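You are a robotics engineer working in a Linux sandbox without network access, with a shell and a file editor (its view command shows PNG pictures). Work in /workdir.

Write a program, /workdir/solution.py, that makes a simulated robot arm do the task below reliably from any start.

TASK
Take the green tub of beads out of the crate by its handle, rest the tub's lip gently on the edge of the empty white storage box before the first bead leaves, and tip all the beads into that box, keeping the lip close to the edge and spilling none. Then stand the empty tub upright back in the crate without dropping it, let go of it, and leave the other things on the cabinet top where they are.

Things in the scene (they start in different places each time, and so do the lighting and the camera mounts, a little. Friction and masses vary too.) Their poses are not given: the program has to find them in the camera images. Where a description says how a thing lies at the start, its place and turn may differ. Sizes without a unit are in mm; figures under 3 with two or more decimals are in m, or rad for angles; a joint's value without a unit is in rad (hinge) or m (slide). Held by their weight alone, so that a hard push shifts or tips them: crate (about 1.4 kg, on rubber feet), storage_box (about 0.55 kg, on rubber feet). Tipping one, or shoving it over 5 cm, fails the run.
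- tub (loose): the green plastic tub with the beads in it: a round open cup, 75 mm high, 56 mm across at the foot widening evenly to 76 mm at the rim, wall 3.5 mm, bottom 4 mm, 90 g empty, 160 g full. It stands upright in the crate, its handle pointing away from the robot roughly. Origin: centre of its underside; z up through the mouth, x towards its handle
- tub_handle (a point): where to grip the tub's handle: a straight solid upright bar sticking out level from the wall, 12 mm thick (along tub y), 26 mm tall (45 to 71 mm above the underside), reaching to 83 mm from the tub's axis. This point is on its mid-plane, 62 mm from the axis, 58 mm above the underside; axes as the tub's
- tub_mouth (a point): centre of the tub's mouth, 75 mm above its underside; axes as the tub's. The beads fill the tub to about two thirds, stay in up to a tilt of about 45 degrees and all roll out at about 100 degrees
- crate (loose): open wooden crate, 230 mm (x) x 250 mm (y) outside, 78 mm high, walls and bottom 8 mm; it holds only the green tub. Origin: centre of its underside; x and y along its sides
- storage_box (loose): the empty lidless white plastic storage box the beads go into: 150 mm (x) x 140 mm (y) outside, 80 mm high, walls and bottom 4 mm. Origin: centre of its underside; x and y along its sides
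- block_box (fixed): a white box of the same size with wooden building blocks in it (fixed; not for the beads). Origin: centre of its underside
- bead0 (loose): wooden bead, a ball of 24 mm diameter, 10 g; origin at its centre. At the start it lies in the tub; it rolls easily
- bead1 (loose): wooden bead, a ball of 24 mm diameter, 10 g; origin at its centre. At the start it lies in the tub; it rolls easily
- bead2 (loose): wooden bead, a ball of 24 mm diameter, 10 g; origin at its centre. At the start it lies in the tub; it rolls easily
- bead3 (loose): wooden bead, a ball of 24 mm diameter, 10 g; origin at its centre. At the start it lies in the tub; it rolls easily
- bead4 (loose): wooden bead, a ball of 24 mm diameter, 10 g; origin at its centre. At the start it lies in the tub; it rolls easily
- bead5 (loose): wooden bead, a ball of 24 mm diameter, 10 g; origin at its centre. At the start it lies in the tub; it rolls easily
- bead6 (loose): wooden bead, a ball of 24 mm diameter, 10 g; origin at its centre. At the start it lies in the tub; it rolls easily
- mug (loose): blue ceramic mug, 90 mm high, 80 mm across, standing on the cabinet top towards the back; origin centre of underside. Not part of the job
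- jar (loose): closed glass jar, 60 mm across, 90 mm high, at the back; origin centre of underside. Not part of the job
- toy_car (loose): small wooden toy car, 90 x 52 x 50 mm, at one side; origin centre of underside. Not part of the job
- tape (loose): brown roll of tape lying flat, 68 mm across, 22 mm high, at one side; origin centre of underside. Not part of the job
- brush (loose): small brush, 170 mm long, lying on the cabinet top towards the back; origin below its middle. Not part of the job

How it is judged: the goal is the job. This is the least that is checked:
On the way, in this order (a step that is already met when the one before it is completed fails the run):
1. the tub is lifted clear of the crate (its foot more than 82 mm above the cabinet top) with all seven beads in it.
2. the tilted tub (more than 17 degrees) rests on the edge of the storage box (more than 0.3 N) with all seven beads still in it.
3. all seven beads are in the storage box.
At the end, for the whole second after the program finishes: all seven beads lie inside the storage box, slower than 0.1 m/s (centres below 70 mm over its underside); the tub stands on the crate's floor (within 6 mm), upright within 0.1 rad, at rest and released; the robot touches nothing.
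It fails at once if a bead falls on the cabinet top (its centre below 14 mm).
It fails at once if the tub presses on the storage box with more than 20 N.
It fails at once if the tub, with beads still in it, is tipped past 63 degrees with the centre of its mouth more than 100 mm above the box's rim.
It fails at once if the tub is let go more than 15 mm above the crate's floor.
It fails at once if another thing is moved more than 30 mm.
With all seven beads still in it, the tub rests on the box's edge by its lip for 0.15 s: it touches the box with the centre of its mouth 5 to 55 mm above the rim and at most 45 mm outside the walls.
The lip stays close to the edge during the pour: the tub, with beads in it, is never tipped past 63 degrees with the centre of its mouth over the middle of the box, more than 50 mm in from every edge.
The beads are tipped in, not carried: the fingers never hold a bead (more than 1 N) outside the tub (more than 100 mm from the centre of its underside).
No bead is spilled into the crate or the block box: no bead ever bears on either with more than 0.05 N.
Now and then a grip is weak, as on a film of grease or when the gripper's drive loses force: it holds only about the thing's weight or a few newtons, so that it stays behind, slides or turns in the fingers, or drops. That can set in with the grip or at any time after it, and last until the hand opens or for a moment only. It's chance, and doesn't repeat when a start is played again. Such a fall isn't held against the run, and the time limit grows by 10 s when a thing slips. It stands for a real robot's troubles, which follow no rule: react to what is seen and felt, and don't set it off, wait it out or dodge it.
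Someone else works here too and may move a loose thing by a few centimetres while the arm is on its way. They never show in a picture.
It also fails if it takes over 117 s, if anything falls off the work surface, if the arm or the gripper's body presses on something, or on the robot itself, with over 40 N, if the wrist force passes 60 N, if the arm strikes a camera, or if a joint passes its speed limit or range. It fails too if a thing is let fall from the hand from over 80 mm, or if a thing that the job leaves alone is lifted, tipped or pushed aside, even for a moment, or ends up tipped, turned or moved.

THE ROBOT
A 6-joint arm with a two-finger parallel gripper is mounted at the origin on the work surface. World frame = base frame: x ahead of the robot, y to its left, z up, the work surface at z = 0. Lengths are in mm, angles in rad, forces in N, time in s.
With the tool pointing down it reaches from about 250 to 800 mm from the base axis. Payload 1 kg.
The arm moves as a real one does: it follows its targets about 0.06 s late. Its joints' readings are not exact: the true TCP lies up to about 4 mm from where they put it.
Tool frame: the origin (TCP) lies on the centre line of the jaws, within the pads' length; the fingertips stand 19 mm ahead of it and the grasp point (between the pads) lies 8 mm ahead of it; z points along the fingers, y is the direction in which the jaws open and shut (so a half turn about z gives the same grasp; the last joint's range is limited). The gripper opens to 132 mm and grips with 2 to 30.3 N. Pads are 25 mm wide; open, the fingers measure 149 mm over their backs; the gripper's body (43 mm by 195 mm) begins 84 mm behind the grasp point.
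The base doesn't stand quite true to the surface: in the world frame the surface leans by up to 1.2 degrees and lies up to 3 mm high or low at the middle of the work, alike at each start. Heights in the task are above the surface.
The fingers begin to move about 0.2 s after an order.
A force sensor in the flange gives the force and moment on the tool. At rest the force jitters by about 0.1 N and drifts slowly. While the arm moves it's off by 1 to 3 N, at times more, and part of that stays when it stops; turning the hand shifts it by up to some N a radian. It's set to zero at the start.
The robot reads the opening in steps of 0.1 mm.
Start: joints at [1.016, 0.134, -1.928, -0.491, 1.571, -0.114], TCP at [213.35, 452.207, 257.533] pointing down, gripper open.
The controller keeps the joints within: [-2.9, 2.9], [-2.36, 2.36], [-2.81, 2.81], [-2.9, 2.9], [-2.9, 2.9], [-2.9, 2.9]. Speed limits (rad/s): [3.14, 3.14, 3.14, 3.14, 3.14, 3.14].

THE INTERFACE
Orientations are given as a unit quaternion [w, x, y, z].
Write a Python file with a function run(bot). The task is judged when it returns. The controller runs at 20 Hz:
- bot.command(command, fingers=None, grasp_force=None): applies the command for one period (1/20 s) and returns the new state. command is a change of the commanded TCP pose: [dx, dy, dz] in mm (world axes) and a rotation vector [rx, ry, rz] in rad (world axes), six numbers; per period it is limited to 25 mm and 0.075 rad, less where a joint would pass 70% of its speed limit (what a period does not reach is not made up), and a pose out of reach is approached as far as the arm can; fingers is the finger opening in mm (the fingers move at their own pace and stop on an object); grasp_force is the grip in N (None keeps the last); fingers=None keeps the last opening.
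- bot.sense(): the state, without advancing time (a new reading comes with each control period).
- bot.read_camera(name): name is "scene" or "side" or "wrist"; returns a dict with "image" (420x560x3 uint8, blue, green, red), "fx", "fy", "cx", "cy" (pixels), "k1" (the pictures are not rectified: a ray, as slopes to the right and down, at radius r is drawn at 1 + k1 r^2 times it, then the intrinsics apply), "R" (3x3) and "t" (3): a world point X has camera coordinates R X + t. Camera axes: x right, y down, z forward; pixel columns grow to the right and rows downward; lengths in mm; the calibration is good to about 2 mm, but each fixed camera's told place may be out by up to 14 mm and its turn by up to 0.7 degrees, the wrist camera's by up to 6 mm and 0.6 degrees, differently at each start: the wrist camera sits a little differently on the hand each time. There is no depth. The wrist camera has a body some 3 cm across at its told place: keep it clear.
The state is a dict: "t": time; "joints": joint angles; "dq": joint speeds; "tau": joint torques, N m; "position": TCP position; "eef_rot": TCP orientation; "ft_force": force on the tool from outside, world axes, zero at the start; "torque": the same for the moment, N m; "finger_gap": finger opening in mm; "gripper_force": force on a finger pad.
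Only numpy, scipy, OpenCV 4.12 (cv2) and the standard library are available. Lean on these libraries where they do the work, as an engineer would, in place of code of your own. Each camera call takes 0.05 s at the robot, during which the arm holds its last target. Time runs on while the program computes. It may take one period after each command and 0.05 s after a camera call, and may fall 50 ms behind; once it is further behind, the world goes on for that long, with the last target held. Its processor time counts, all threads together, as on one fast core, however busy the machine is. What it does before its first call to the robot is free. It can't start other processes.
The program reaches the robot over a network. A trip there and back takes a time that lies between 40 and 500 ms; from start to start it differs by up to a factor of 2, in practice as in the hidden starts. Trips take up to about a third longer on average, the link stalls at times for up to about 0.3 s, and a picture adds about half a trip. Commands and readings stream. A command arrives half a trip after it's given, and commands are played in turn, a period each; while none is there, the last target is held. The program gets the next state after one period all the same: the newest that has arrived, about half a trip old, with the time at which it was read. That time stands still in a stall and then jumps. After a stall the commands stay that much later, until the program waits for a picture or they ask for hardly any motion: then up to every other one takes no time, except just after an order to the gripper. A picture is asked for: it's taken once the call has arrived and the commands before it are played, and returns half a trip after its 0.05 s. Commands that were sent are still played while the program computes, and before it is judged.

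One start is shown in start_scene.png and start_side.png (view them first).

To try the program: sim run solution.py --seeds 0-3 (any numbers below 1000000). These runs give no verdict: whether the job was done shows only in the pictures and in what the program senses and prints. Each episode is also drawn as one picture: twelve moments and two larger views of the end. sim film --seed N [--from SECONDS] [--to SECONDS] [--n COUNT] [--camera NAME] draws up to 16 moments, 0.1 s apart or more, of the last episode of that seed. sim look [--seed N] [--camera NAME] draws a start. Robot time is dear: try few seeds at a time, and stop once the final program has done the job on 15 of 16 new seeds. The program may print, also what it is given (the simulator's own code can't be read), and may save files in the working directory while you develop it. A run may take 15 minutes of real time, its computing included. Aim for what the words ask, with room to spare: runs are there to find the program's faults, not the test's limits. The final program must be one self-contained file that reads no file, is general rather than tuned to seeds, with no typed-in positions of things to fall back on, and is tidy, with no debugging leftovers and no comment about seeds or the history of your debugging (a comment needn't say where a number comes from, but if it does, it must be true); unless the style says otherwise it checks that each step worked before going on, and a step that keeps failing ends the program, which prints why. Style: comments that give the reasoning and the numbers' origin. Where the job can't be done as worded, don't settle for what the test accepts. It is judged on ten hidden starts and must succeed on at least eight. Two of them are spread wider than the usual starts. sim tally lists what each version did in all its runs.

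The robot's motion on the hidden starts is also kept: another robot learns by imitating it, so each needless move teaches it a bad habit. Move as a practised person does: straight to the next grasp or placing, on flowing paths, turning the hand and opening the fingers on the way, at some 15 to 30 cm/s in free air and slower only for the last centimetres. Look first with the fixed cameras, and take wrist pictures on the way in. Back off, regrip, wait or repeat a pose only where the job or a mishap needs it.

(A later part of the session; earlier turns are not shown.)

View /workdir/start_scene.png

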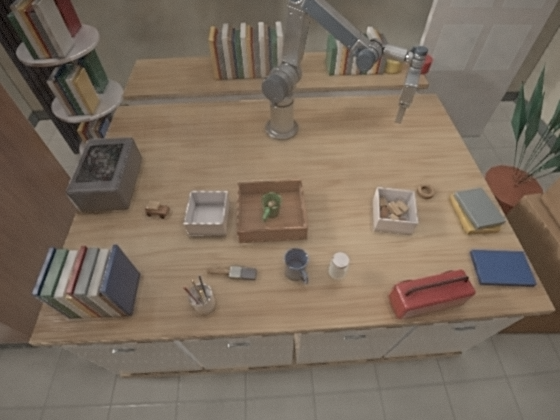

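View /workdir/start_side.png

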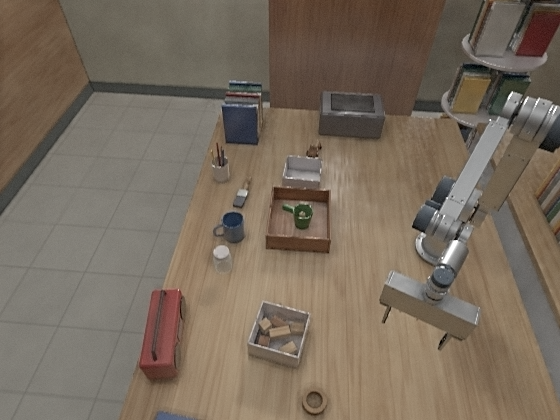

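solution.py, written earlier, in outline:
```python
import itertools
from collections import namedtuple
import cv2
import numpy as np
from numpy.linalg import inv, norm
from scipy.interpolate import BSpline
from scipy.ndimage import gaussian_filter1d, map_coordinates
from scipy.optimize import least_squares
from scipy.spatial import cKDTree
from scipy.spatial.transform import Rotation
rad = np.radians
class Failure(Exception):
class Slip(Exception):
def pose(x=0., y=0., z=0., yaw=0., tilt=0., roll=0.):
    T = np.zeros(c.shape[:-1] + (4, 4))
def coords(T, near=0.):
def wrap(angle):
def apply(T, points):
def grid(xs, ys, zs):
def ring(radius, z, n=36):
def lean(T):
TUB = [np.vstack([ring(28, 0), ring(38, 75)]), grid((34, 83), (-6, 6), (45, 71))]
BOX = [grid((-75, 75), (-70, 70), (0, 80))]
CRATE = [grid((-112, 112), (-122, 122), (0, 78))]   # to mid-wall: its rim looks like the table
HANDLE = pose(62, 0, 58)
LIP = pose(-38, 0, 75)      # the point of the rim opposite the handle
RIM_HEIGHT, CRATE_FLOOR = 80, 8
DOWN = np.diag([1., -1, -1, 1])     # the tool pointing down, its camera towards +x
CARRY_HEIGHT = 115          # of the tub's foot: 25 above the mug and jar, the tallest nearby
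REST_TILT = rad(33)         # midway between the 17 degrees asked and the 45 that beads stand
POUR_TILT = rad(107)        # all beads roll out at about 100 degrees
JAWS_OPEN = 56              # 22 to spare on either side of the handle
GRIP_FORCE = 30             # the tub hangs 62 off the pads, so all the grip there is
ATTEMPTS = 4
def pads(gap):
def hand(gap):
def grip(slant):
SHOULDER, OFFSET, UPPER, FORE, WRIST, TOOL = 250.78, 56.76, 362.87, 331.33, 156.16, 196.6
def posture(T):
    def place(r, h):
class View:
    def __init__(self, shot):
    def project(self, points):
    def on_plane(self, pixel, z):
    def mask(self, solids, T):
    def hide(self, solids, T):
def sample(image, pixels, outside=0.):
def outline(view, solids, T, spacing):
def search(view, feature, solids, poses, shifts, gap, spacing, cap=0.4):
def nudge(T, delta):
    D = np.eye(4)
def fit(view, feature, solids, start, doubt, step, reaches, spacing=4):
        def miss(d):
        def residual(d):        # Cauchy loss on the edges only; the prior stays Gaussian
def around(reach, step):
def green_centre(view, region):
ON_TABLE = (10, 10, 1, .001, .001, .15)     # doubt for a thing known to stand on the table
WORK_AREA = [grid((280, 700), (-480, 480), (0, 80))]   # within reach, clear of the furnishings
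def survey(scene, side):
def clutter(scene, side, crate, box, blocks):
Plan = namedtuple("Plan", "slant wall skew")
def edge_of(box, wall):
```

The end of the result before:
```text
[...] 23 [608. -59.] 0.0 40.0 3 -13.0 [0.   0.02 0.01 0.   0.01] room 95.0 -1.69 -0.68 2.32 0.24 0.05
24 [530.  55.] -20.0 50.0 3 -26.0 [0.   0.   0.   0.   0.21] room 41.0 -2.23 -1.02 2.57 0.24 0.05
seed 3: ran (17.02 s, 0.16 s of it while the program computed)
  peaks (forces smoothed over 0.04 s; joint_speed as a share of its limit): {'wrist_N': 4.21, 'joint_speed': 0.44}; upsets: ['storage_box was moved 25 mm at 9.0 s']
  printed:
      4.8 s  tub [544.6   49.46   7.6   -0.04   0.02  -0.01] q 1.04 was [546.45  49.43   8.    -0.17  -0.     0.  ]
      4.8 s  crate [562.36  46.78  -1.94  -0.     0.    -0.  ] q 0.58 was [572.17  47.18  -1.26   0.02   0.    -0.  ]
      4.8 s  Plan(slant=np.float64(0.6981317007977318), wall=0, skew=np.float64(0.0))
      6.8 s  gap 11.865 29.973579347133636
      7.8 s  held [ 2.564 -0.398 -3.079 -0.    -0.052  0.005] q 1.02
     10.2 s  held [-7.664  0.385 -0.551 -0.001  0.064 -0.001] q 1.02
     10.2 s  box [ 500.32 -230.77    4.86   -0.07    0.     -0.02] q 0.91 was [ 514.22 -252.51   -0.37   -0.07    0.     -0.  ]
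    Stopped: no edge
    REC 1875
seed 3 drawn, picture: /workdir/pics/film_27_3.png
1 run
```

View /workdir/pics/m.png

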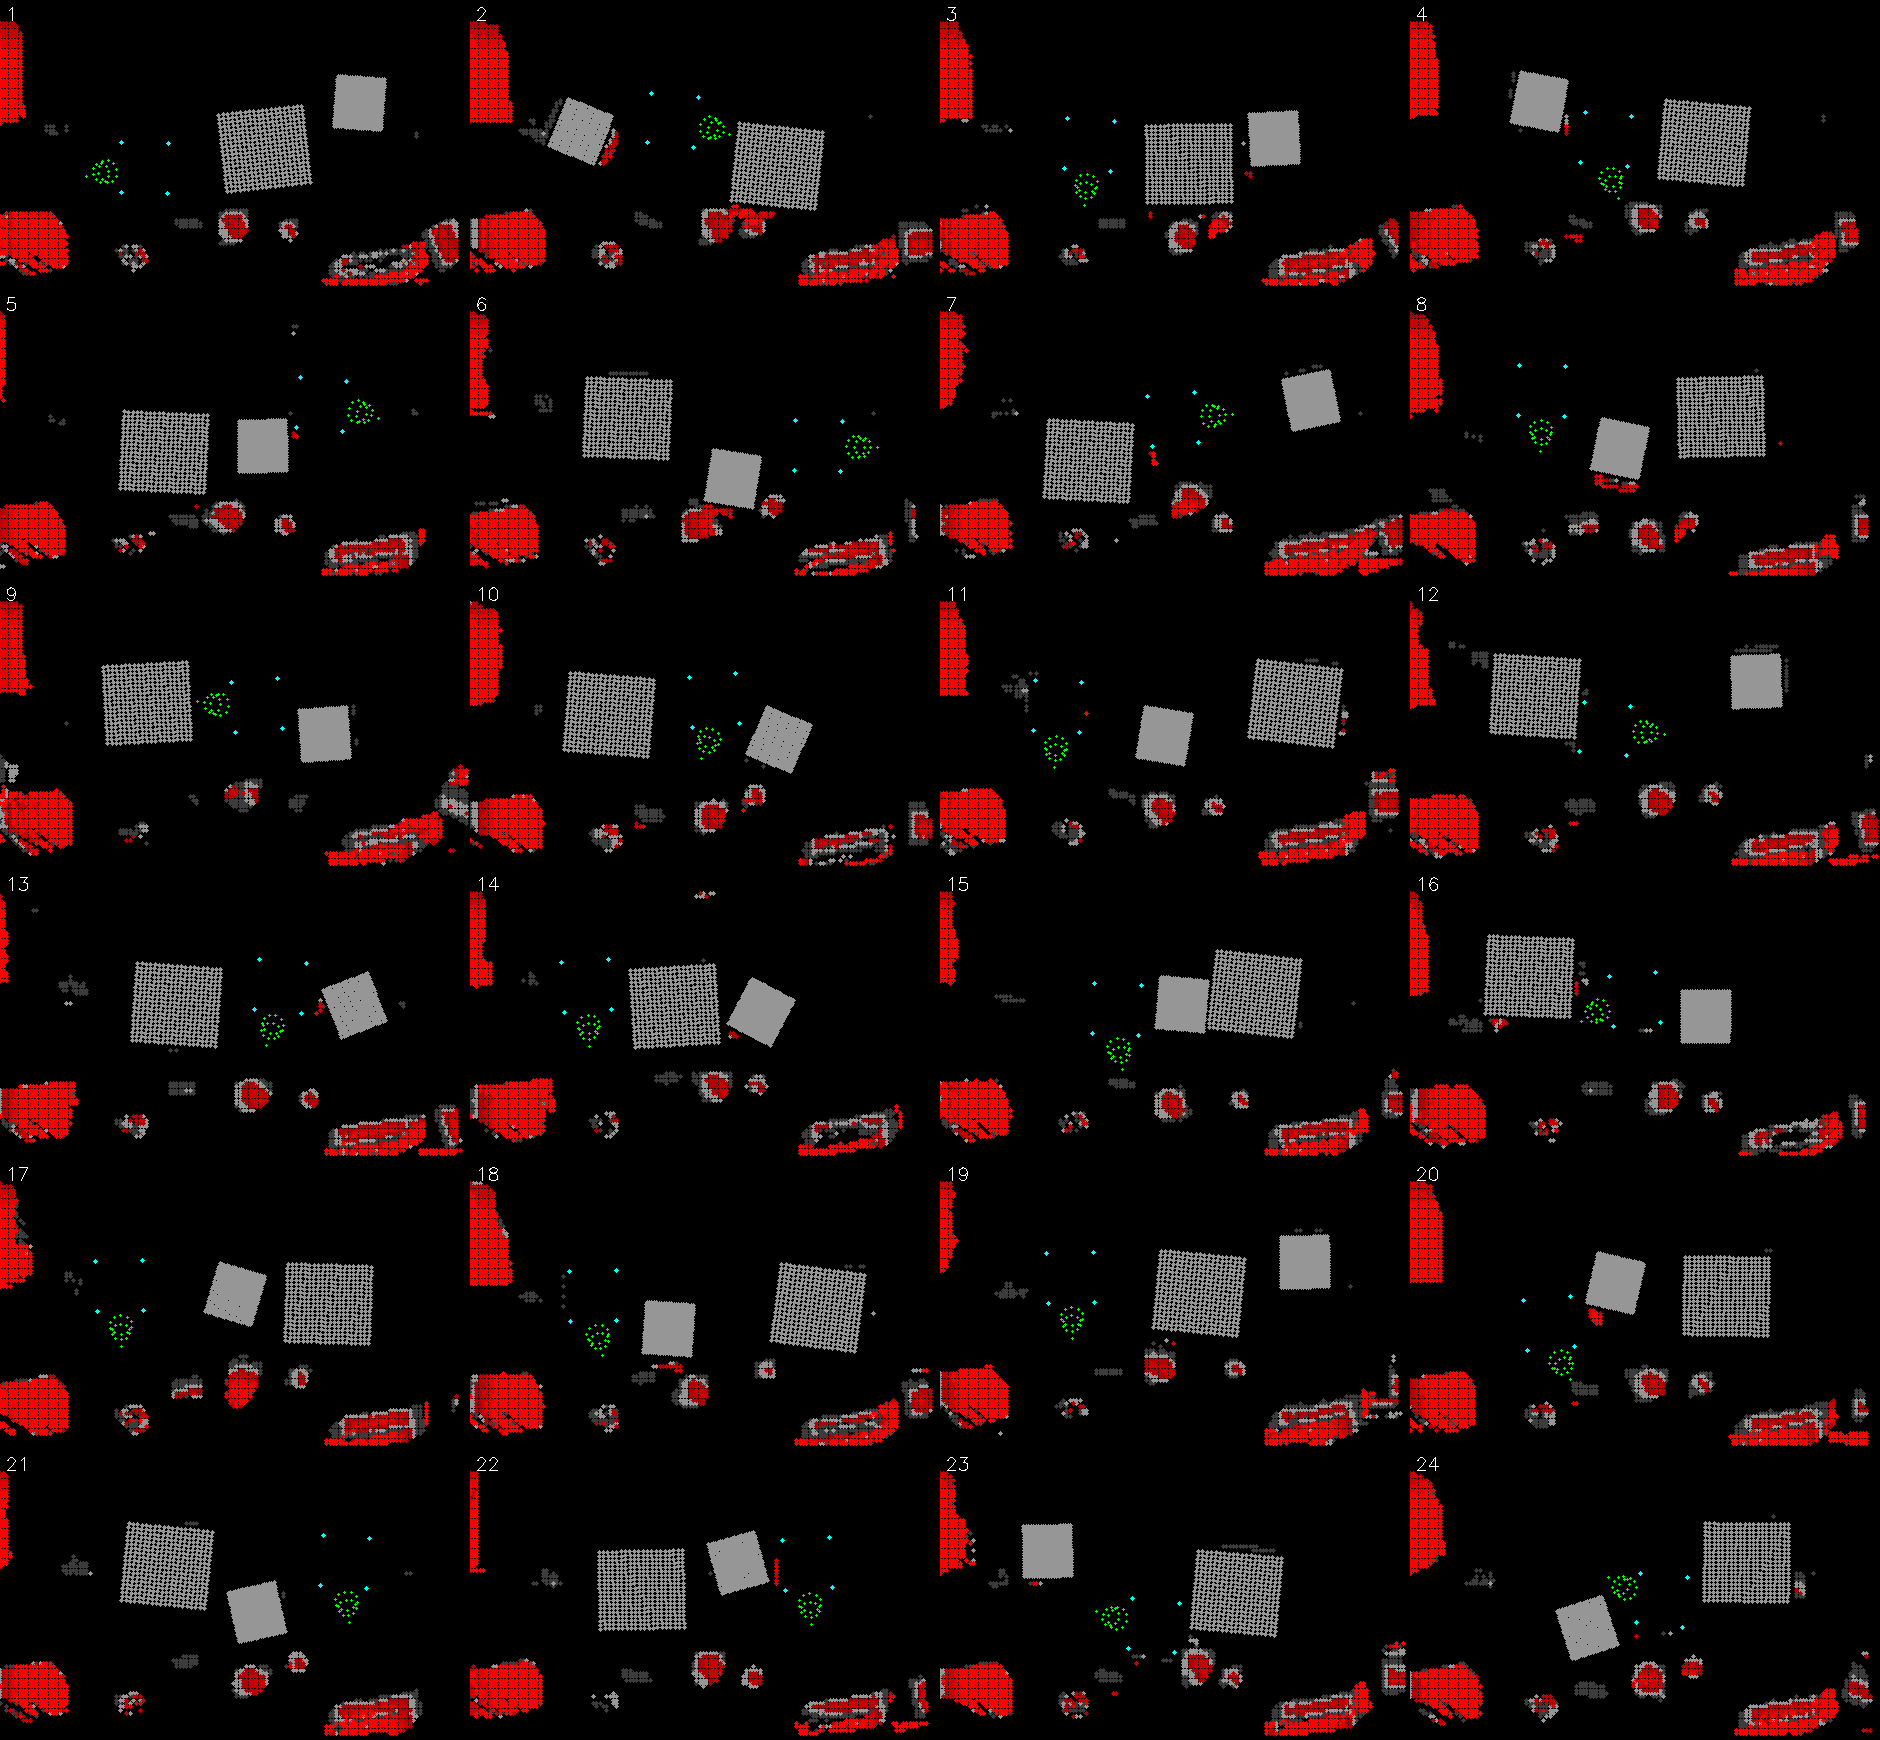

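```bash
cd /workdir; cat > dev/replay.py <<'E'
import sys,pickle;sys.path.insert(0,'.')
import solution as S
from solution import *
np.set_printoptions(precision=3,suppress=True,linewidth=200)
class End(Exception):pass
class Fake:
    def __init__(s,ev): s.ev=ev;s.i=0;s.st=ev[0][1]
    def sense(s):
        if s.i<len(s.ev) and s.ev[s.i][0]=='sense': s.st=s.ev[s.i][1];s.i+=1
        return s.st
    def command(s,c,**k):
        while s.i<len(s.ev) and s.ev[s.i][0]=='sense': s.i+=1
        if s.i>=len(s.ev): raise End
        if s.ev[s.i][0]=='cmd': s.st=s.ev[s.i][1];s.i+=1
        return s.st
    def read_camera(s,n):
        while s.i<len(s.ev) and s.ev[s.i][0]!='cam': s.i+=1
        if s.i>=len(s.ev): raise End
        s.i+=1;return s.ev[s.i-1][1]
K=1.5;views=[];oi=View.__init__;of=S.fit
def init(self,shot): oi(self,shot);self.im=cv2.resize(shot['image'],None,fx=K,fy=K);views.append(self)
View.__init__=init
def f2(view,feature,solids,*a,**k):
    r=of(view,feature,solids,*a,**k);p,n=outline(view,solids,r[0],6)
    for q in view.project(apply(r[0],p)): cv2.circle(view.im,tuple(np.round((q+.5)*K-.5).astype(int)),1,(0,0,255),-1)
    return r
S.fit=f2
if __name__=='__main__':
  ims=[]
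  for k in sys.argv[1:]:
    views.clear();ev=pickle.load(open(f'data/rec_{k}.pkl','rb'))
    try: S.run(Fake(ev))
    except End: pass
    for v in views[3:]:
        c,_=cv2.findContours(cv2.resize(v.hidden,None,fx=K,fy=K),cv2.RETR_LIST,cv2.CHAIN_APPROX_NONE);cv2.drawContours(v.im,c,-1,(255,255,0),1);ims.append(v.im)
  while len(ims)%2: ims.append(ims[0]*0)
  cv2.imwrite('pics/m.png',np.vstack([np.hstack(ims[i:i+2]) for i in range(0,len(ims),2)]))
E
cat > dev/ft.py <<'E'
import sys,pickle,numpy as np
np.set_printoptions(precision=2,suppress=True,linewidth=200)
ev=pickle.load(open(f'data/rec_{sys.argv[1]}.pkl','rb'));a,b=map(float,sys.argv[2:4]);st=int(sys.argv[4]) if len(sys.argv)>4 else 1
z=ev[0][1]['position'][2];i=0
for e in ev:
    if e[0]=='cmd':
        z+=e[2][2];s=e[1];i+=1
        if a<=s['t']<=b and i%st==0: print(f"{s['t']:.2f} cz {z:.2f}",s['position'],s['ft_force'],s['torque']*10,round(s['finger_gap'],1),round(s['gripper_force'],1),e[3] or '')
E
python3 dev/replay.py 1875 >/dev/null; python3 dev/ft.py 1875 11 17
```

View /workdir/pics/m.png

```text
11.03 cz 170.07 [ 631.24 -255.16  197.98] [-1.01 -2.39 -2.  ] [-0.66 -3.73  0.11] 11.9 30.0 
11.08 cz 165.30 [ 636.2  -252.85  198.26] [-0.52 -1.18 -3.9 ] [-0.51 -2.93  0.03] 11.9 30.0 
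11.08 cz 161.73 [ 636.2  -252.85  198.26] [-0.52 -1.18 -3.9 ] [-0.51 -2.93  0.03] 11.9 30.0 
11.16 cz 159.38 [ 643.92 -249.92  197.41] [-0.44 -1.57 -2.91] [-0.52 -3.06  0.04] 11.9 30.0 
11.21 cz 158.10 [ 649.13 -247.78  195.34] [ 0.74 -1.49 -0.81] [-0.49 -2.74 -0.13] 11.9 30.0 
11.24 cz 157.62 [ 652.33 -246.31  193.01] [-1.2  -1.   -1.02] [-0.3  -2.5  -0.11] 11.9 30.0 
11.29 cz 157.57 [ 656.28 -244.19  187.83] [-0.9  -1.96 -1.94] [-0.2  -2.4  -0.06] 11.9 30.0 
11.35 cz 157.32 [ 656.88 -241.82  180.5 ] [ 0.13 -0.99 -3.98] [ 0.17 -2.76 -0.16] 11.9 30.0 
11.43 cz 157.07 [ 659.94 -241.65  178.61] [ 0.66 -2.11 -1.08] [-0.31 -2.22 -0.02] 11.9 30.0 
11.47 cz 156.82 [ 662.67 -241.89  176.12] [-0.34 -1.85 -1.37] [-0.54 -2.61 -0.06] 11.9 30.0 
11.53 cz 156.57 [ 662.8  -241.41  170.91] [-0.06 -1.61 -1.7 ] [-0.19 -1.97 -0.07] 11.9 30.0 
11.57 cz 156.32 [ 662.48 -240.96  166.52] [-0.59 -1.02 -1.93] [-0.17 -1.72 -0.07] 11.9 30.0 
11.62 cz 156.07 [ 662.14 -240.64  162.45] [ 0.72 -2.03 -2.51] [-0.24 -1.86 -0.02] 11.9 30.0 
11.68 cz 155.82 [ 661.98 -240.43  159.6 ] [ 0.22 -2.06 -2.8 ] [-0.23 -1.71 -0.09] 11.9 30.0 
11.71 cz 155.57 [ 662.01 -240.4   159.22] [-0.01 -1.55 -2.06] [-0.19 -1.68 -0.02] 11.9 30.0 
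11.75 cz 155.32 [ 662.15 -240.34  159.13] [ 0.12 -2.33 -2.59] [-0.29 -1.92  0.05] 11.9 30.0 
11.80 cz 155.07 [ 662.35 -240.3   159.23] [-0.07 -2.05 -2.18] [-0.33 -1.75 -0.1 ] 11.9 30.0 
11.85 cz 154.82 [ 662.37 -240.2   159.14] [ 0.22 -2.26 -2.29] [-0.33 -1.77 -0.08] 11.9 30.0 
11.91 cz 154.57 [ 662.28 -240.03  158.88] [ 0.61 -2.27 -2.31] [-0.26 -1.74 -0.06] 11.9 30.0 
11.97 cz 154.32 [ 662.15 -239.89  158.57] [ 0.33 -2.12 -2.23] [-0.26 -1.84 -0.04] 11.9 30.0 
12.02 cz 154.07 [ 662.1  -239.81  158.24] [ 0.29 -2.14 -2.09] [-0.25 -1.75 -0.09] 11.9 30.0 
12.07 cz 153.82 [ 662.   -239.73  157.64] [ 0.4  -2.55 -2.33] [-0.21 -1.8  -0.08] 11.9 30.0 
12.13 cz 153.57 [ 661.91 -239.65  157.04] [ 0.73 -1.9  -1.97] [-0.29 -1.68 -0.06] 11.9 30.0 
12.18 cz 153.32 [ 661.86 -239.61  156.62] [ 0.07 -2.25 -1.83] [-0.28 -1.79 -0.06] 11.9 30.0 
12.19 cz 153.07 [ 661.86 -239.61  156.56] [ 0.46 -2.16 -1.74] [-0.25 -1.76 -0.01] 11.9 30.0 
12.24 cz 152.82 [ 661.82 -239.6   156.21] [ 0.37 -2.14 -1.76] [-0.23 -1.8  -0.21] 11.9 30.0 
12.30 cz 152.57 [ 661.82 -239.6   155.9 ] [ 0.16 -2.06 -1.83] [-0.21 -1.83 -0.06] 11.9 30.0 
12.35 cz 152.32 [ 661.81 -239.58  155.63] [ 0.58 -1.96 -1.94] [-0.24 -1.73 -0.18] 11.9 30.0 
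12.42 cz 152.07 [ 661.8  -239.57  155.26] [ 0.6  -1.99 -1.93] [-0.36 -1.82 -0.18] 11.9 30.0 
12.48 cz 151.82 [ 661.78 -239.55  154.91] [ 0.29 -2.01 -2.03] [-0.31 -1.75 -0.04] 11.9 30.0 
12.53 cz 151.57 [ 661.79 -239.54  154.66] [ 0.02 -1.88 -1.88] [-0.28 -1.83 -0.05] 11.9 30.0 
12.58 cz 151.32 [ 661.77 -239.55  154.39] [ 0.38 -1.84 -2.34] [-0.2  -1.73 -0.03] 11.9 30.0 
12.62 cz 151.07 [ 661.77 -239.54  154.17] [ 0.2  -2.46 -2.16] [-0.18 -1.85 -0.04] 11.9 30.0 
12.68 cz 150.82 [ 661.76 -239.55  153.9 ] [ 0.52 -1.88 -2.14] [-0.28 -1.86 -0.15] 11.9 30.0 
12.72 cz 150.57 [ 661.76 -239.54  153.7 ] [ 0.12 -1.75 -1.96] [-0.19 -1.7  -0.08] 11.9 30.0 
12.78 cz 150.32 [ 661.77 -239.53  153.37] [ 0.09 -2.16 -2.09] [-0.2  -1.67 -0.15] 11.9 30.0 
12.83 cz 150.07 [ 661.76 -239.54  153.12] [ 0.03 -2.29 -1.87] [-0.24 -1.75 -0.1 ] 11.9 30.0 
12.88 cz 149.82 [ 661.76 -239.55  152.87] [ 0.3  -1.85 -2.26] [-0.21 -1.7  -0.06] 11.9 30.0 
12.92 cz 149.57 [ 661.76 -239.55  152.69] [ 0.75 -1.65 -1.95] [-0.26 -1.81 -0.03] 11.9 30.0 
12.92 cz 149.32 [ 661.76 -239.55  152.69] [ 0.75 -1.65 -1.95] [-0.26 -1.81 -0.03] 11.9 30.0 
12.97 cz 149.07 [ 661.76 -239.52  152.44] [ 0.27 -1.92 -2.32] [-0.29 -1.75 -0.12] 11.9 30.0 
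13.07 cz 148.82 [ 661.76 -239.54  151.95] [ 0.04 -1.5  -2.3 ] [-0.3  -1.74 -0.13] 11.9 30.0 
13.11 cz 148.57 [ 661.76 -239.53  151.74] [ 0.17 -2.17 -2.15] [-0.27 -1.77 -0.09] 11.9 30.0 
13.16 cz 148.32 [ 661.76 -239.53  151.5 ] [ 0.03 -1.84 -2.23] [-0.12 -1.73 -0.02] 11.9 30.0 
13.23 cz 148.07 [ 661.75 -239.55  151.11] [ 0.09 -2.24 -2.14] [-0.31 -1.75 -0.13] 11.9 30.0 
13.28 cz 147.82 [ 661.75 -239.54  150.89] [-0.34 -2.7  -1.99] [-0.27 -1.79 -0.13] 11.9 30.0 
13.32 cz 147.57 [ 661.76 -239.53  150.64] [ 0.01 -1.65 -1.78] [-0.2  -1.76 -0.02] 11.9 30.0 
13.38 cz 147.32 [ 661.75 -239.55  150.36] [ 0.45 -2.24 -1.87] [-0.26 -1.85 -0.07] 11.9 30.0 
13.43 cz 147.07 [ 661.75 -239.53  150.14] [-0.12 -1.91 -1.75] [-0.27 -1.77 -0.04] 11.9 30.0 
13.47 cz 146.82 [ 661.76 -239.53  149.89] [ 0.23 -2.16 -1.99] [-0.36 -1.77  0.  ] 11.9 30.0 
13.53 cz 146.57 [ 661.76 -239.54  149.64] [ 0.53 -2.   -2.25] [-0.16 -1.72 -0.08] 11.9 30.0 
13.57 cz 146.32 [ 661.76 -239.54  149.45] [-0.05 -1.7  -2.26] [-0.32 -1.78  0.03] 11.9 30.0 
13.62 cz 146.07 [ 661.75 -239.55  149.18] [ 0.28 -2.14 -2.29] [-0.2  -1.78 -0.05] 11.9 30.0 
13.68 cz 145.82 [ 661.76 -239.53  148.87] [ 0.59 -1.92 -1.79] [-0.23 -1.8  -0.01] 11.9 30.0 
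13.73 cz 145.57 [ 661.76 -239.53  148.62] [ 0.25 -2.13 -1.73] [-0.25 -1.69 -0.03] 11.9 30.0 
13.78 cz 145.32 [ 661.76 -239.54  148.36] [ 0.04 -2.33 -1.59] [-0.32 -1.7   0.  ] 11.9 30.0 
13.83 cz 145.07 [ 661.76 -239.55  148.12] [ 0.6  -1.78 -1.61] [-0.27 -1.82 -0.03] 11.9 30.0 
13.88 cz 144.82 [ 661.75 -239.54  147.85] [ 0.26 -1.84 -1.91] [-0.29 -1.8  -0.15] 11.9 30.0 
13.93 cz 144.57 [ 661.75 -239.54  147.62] [ 0.11 -1.91 -1.82] [-0.17 -1.75 -0.05] 11.9 30.0 
13.98 cz 144.32 [ 661.74 -239.54  147.37] [-0.15 -1.72 -1.82] [-0.24 -1.78 -0.05] 11.9 30.0 
14.03 cz 144.07 [ 661.76 -239.54  147.16] [-0.17 -1.78 -1.59] [-0.24 -1.75 -0.15] 11.9 30.0 
14.07 cz 143.82 [ 661.76 -239.55  147.  ] [-0.2  -1.55 -1.7 ] [-0.24 -1.85 -0.09] 11.9 30.0 
14.12 cz 143.57 [ 661.77 -239.53  146.76] [ 0.13 -1.4  -1.81] [-0.23 -1.69 -0.1 ] 11.9 30.0 
14.15 cz 143.32 [ 661.76 -239.54  146.58] [-0.05 -1.79 -1.82] [-0.25 -1.71  0.04] 11.9 30.0 
14.20 cz 143.07 [ 661.74 -239.54  146.31] [ 0.13 -1.51 -2.3 ] [-0.24 -1.76 -0.03] 11.9 30.0 
14.28 cz 142.82 [ 661.75 -239.53  145.89] [ 0.49 -1.76 -1.88] [-0.23 -1.8  -0.07] 11.9 30.0 
14.31 cz 142.57 [ 661.76 -239.53  145.78] [ 0.5  -1.61 -2.17] [-0.3  -1.81 -0.13] 11.9 30.0 
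14.36 cz 142.32 [ 661.75 -239.53  145.51] [ 0.18 -1.86 -1.77] [-0.26 -1.79 -0.21] 11.9 30.0 
14.43 cz 142.07 [ 661.75 -239.53  145.19] [ 0.7  -1.88 -1.92] [-0.28 -1.74 -0.12] 11.9 30.0 
14.47 cz 141.82 [ 661.75 -239.53  144.94] [ 0.41 -2.21 -1.92] [-0.27 -1.79 -0.03] 11.9 30.0 
14.53 cz 141.57 [ 661.76 -239.54  144.7 ] [ 0.49 -1.5  -2.3 ] [-0.26 -1.72 -0.1 ] 11.9 30.0 
14.53 cz 141.32 [ 661.75 -239.54  144.64] [-0.03 -1.79 -1.96] [-0.23 -1.82 -0.05] 11.9 30.0 
14.57 cz 141.07 [ 661.76 -239.53  144.48] [ 0.23 -1.99 -2.16] [-0.3  -1.78 -0.12] 11.9 30.0 
14.68 cz 140.82 [ 661.76 -239.54  143.95] [-0.32 -2.12 -2.09] [-0.18 -1.7  -0.06] 11.9 30.0 
14.72 cz 140.57 [ 661.75 -239.54  143.68] [-0.33 -1.77 -1.91] [-0.38 -1.85 -0.1 ] 11.9 30.0 
14.78 cz 140.32 [ 661.76 -239.55  143.45] [ 0.01 -1.77 -1.92] [-0.25 -1.69 -0.07] 11.9 30.0 
14.83 cz 140.07 [ 661.76 -239.53  143.14] [-0.59 -2.14 -1.94] [-0.27 -1.71 -0.1 ] 11.9 30.0 
14.86 cz 139.82 [ 661.75 -239.53  143.01] [ 0.16 -2.48 -1.91] [-0.21 -1.67 -0.04] 11.9 30.0 
14.91 cz 139.57 [ 661.75 -239.53  142.77] [-0.1  -1.93 -1.92] [-0.14 -1.71 -0.02] 11.9 30.0 
14.98 cz 139.32 [ 661.74 -239.55  142.39] [-0.01 -1.98 -1.86] [-0.33 -1.66 -0.09] 11.9 30.0 
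15.03 cz 139.07 [ 661.76 -239.53  142.16] [-0.17 -2.11 -2.43] [-0.33 -1.6  -0.04] 11.9 30.0 
15.08 cz 138.82 [ 661.75 -239.52  141.88] [-0.45 -2.27 -1.87] [-0.34 -1.69 -0.18] 11.9 30.0 
15.13 cz 138.57 [ 661.75 -239.54  141.65] [-0.02 -1.85 -1.91] [-0.35 -1.83 -0.17] 11.9 30.0 
15.18 cz 138.32 [ 661.75 -239.54  141.4 ] [ 0.2  -1.92 -1.65] [-0.16 -1.73 -0.04] 11.9 30.0 
15.22 cz 138.07 [ 661.75 -239.53  141.18] [-0.09 -2.12 -1.64] [-0.27 -1.81 -0.01] 11.9 30.0 
15.28 cz 137.82 [ 661.75 -239.54  140.89] [ 0.08 -2.28 -1.93] [-0.31 -1.8  -0.13] 11.9 30.0 
15.33 cz 137.57 [ 661.75 -239.54  140.65] [ 0.35 -1.98 -2.05] [-0.26 -1.72 -0.05] 11.9 30.0
```

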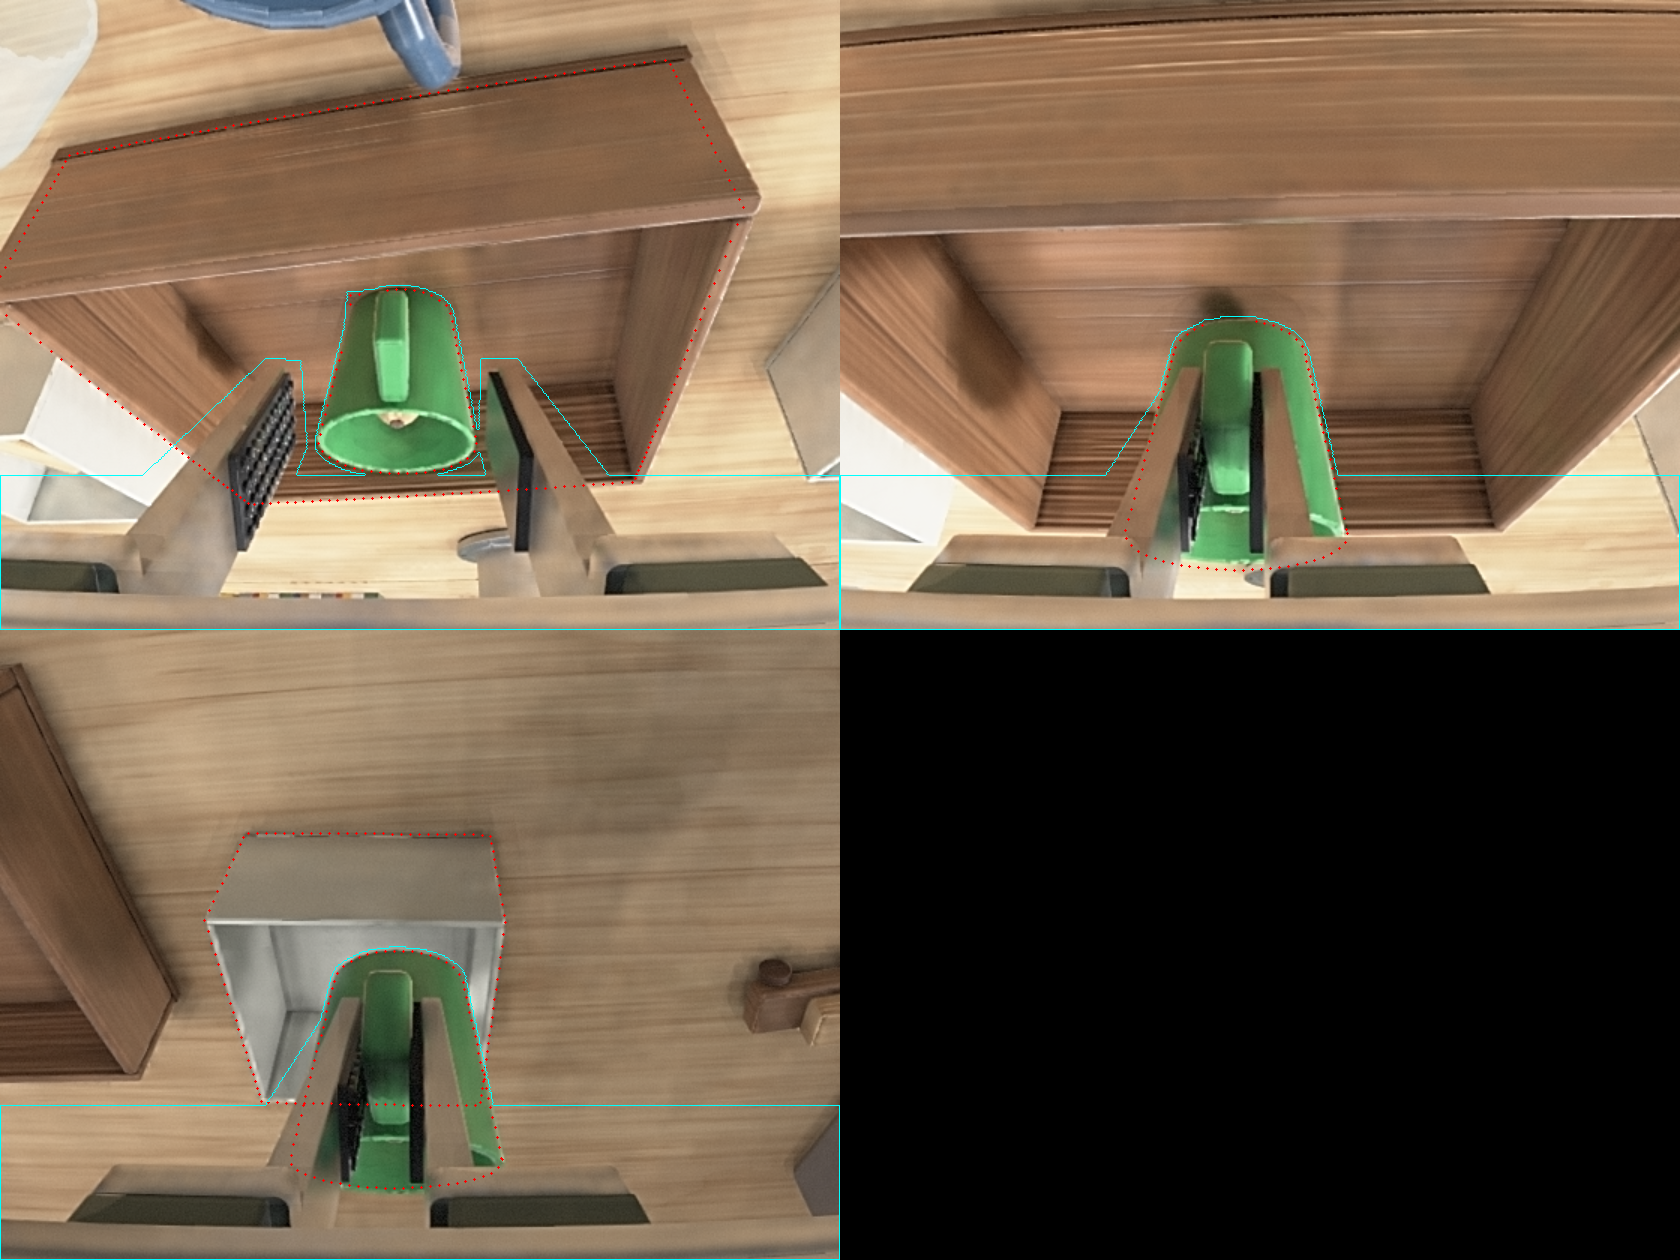

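View /workdir/pics/film_27_3.png

```bash
cd /workdir; python3 dev/ft.py 1875 4.5 8 2
```

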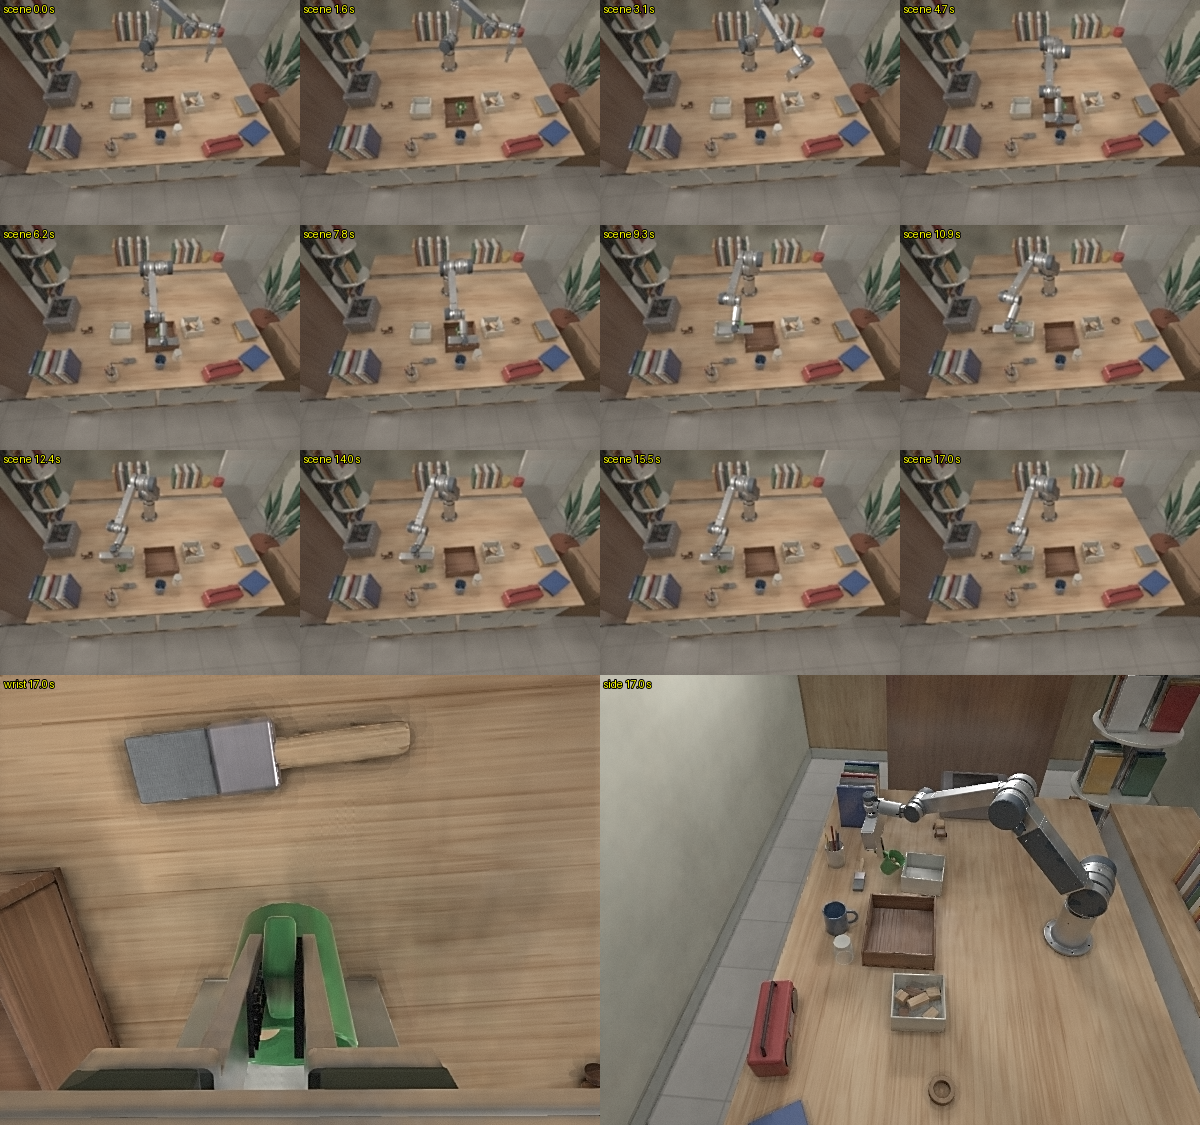

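```text
4.92 cz 129.54 [660.1   28.17 130.11] [-0.54 -1.81 -1.59] [-0.87 -3.55  0.09] 56.0 0.0 
5.06 cz 128.13 [660.23  29.2  130.41] [-0.02 -2.21 -1.53] [-0.87 -3.62  0.05] 56.0 0.0 
5.18 cz 123.51 [660.24  29.66 130.44] [-0.01 -2.1  -1.83] [-0.84 -3.73  0.05] 56.0 0.0 
5.28 cz 115.57 [660.28  29.79 130.48] [ 0.14 -1.91 -1.71] [-0.92 -3.67  0.14] 56.0 0.0 
5.33 cz 106.08 [660.3   29.83 130.49] [ 0.32 -1.91 -1.6 ] [-0.98 -3.49  0.12] 56.0 0.0 
5.48 cz 96.39 [659.91  30.56 129.62] [ 0.13 -2.48 -0.94] [-0.93 -3.65  0.03] 56.0 0.0 
5.56 cz 86.63 [658.5   31.48 127.29] [ 1.46 -2.72 -1.31] [-1.11 -3.71  0.26] 56.0 0.0 
5.67 cz 78.26 [652.6   35.1  120.12] [ 0.21 -2.31  0.13] [-0.8  -3.63  0.09] 56.0 0.0 
5.77 cz 73.29 [644.37  39.58 110.89] [ 0.03 -2.   -0.35] [-0.57 -3.89  0.11] 56.0 0.0 
5.88 cz 71.77 [634.43  43.79  99.61] [-1.03  0.01 -1.2 ] [-0.47 -3.83  0.09] 56.0 0.0 
5.97 cz 71.72 [626.94  45.93  90.76] [ 0.99 -0.85 -1.14] [-0.38 -3.69  0.1 ] 56.0 0.0 {'fingers': 0, 'grasp_force': 30}
6.07 cz 71.72 [619.5   47.26  82.23] [ 0.02 -2.69 -0.92] [-0.43 -3.72  0.07] 56.0 0.0 
6.16 cz 71.72 [613.79  47.76  75.83] [-0.02 -2.82 -1.3 ] [-0.29 -3.79  0.13] 56.0 0.0 
6.28 cz 71.72 [611.28  47.66  72.61] [ 0.12 -2.05 -1.51] [-0.35 -3.88  0.06] 56.0 0.0 
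6.34 cz 71.72 [611.58  47.6   72.58] [ 0.41 -2.03 -0.85] [-0.35 -3.75  0.12] 56.0 0.0 
6.44 cz 71.72 [611.59  47.54  72.54] [ 0.37 -1.76 -1.08] [-0.34 -3.76  0.09] 56.0 0.0 
6.56 cz 71.72 [611.58  47.49  72.54] [ 0.24 -1.95 -0.81] [-0.37 -3.71  0.05] 50.7 0.0 
6.66 cz 71.72 [611.6   47.42  72.57] [ 0.18 -1.51 -0.72] [-0.45 -3.79  0.29] 29.8 0.0 
6.78 cz 71.72 [611.6   47.37  72.61] [ 0.25 -1.37  2.04] [-0.57  1.09 -0.52] 11.9 30.0 
6.86 cz 72.98 [611.6   47.37  72.61] [-0.21 -1.48  1.51] [-0.8   1.05 -0.25] 11.9 30.0 
6.97 cz 79.51 [611.6   47.38  72.61] [-0.08 -1.66  1.67] [-0.93  1.17 -0.21] 11.9 30.0 
7.07 cz 87.86 [611.6   47.38  72.61] [-0.5  -1.85  1.72] [-0.82  1.03 -0.24] 11.9 30.0 
7.15 cz 91.59 [611.6   47.37  72.61] [-0.09 -1.65  1.43] [-0.94  1.02 -0.24] 11.9 30.0 
7.88 cz 91.83 [612.86  47.34  94.19] [ 0.15 -2.27 -2.96] [-0.6  -6.56  0.27] 11.9 30.0 
7.98 cz 95.21 [612.8   47.36  94.18] [-0.1  -2.08 -3.58] [-0.54 -6.49  0.19] 11.9 30.0
```

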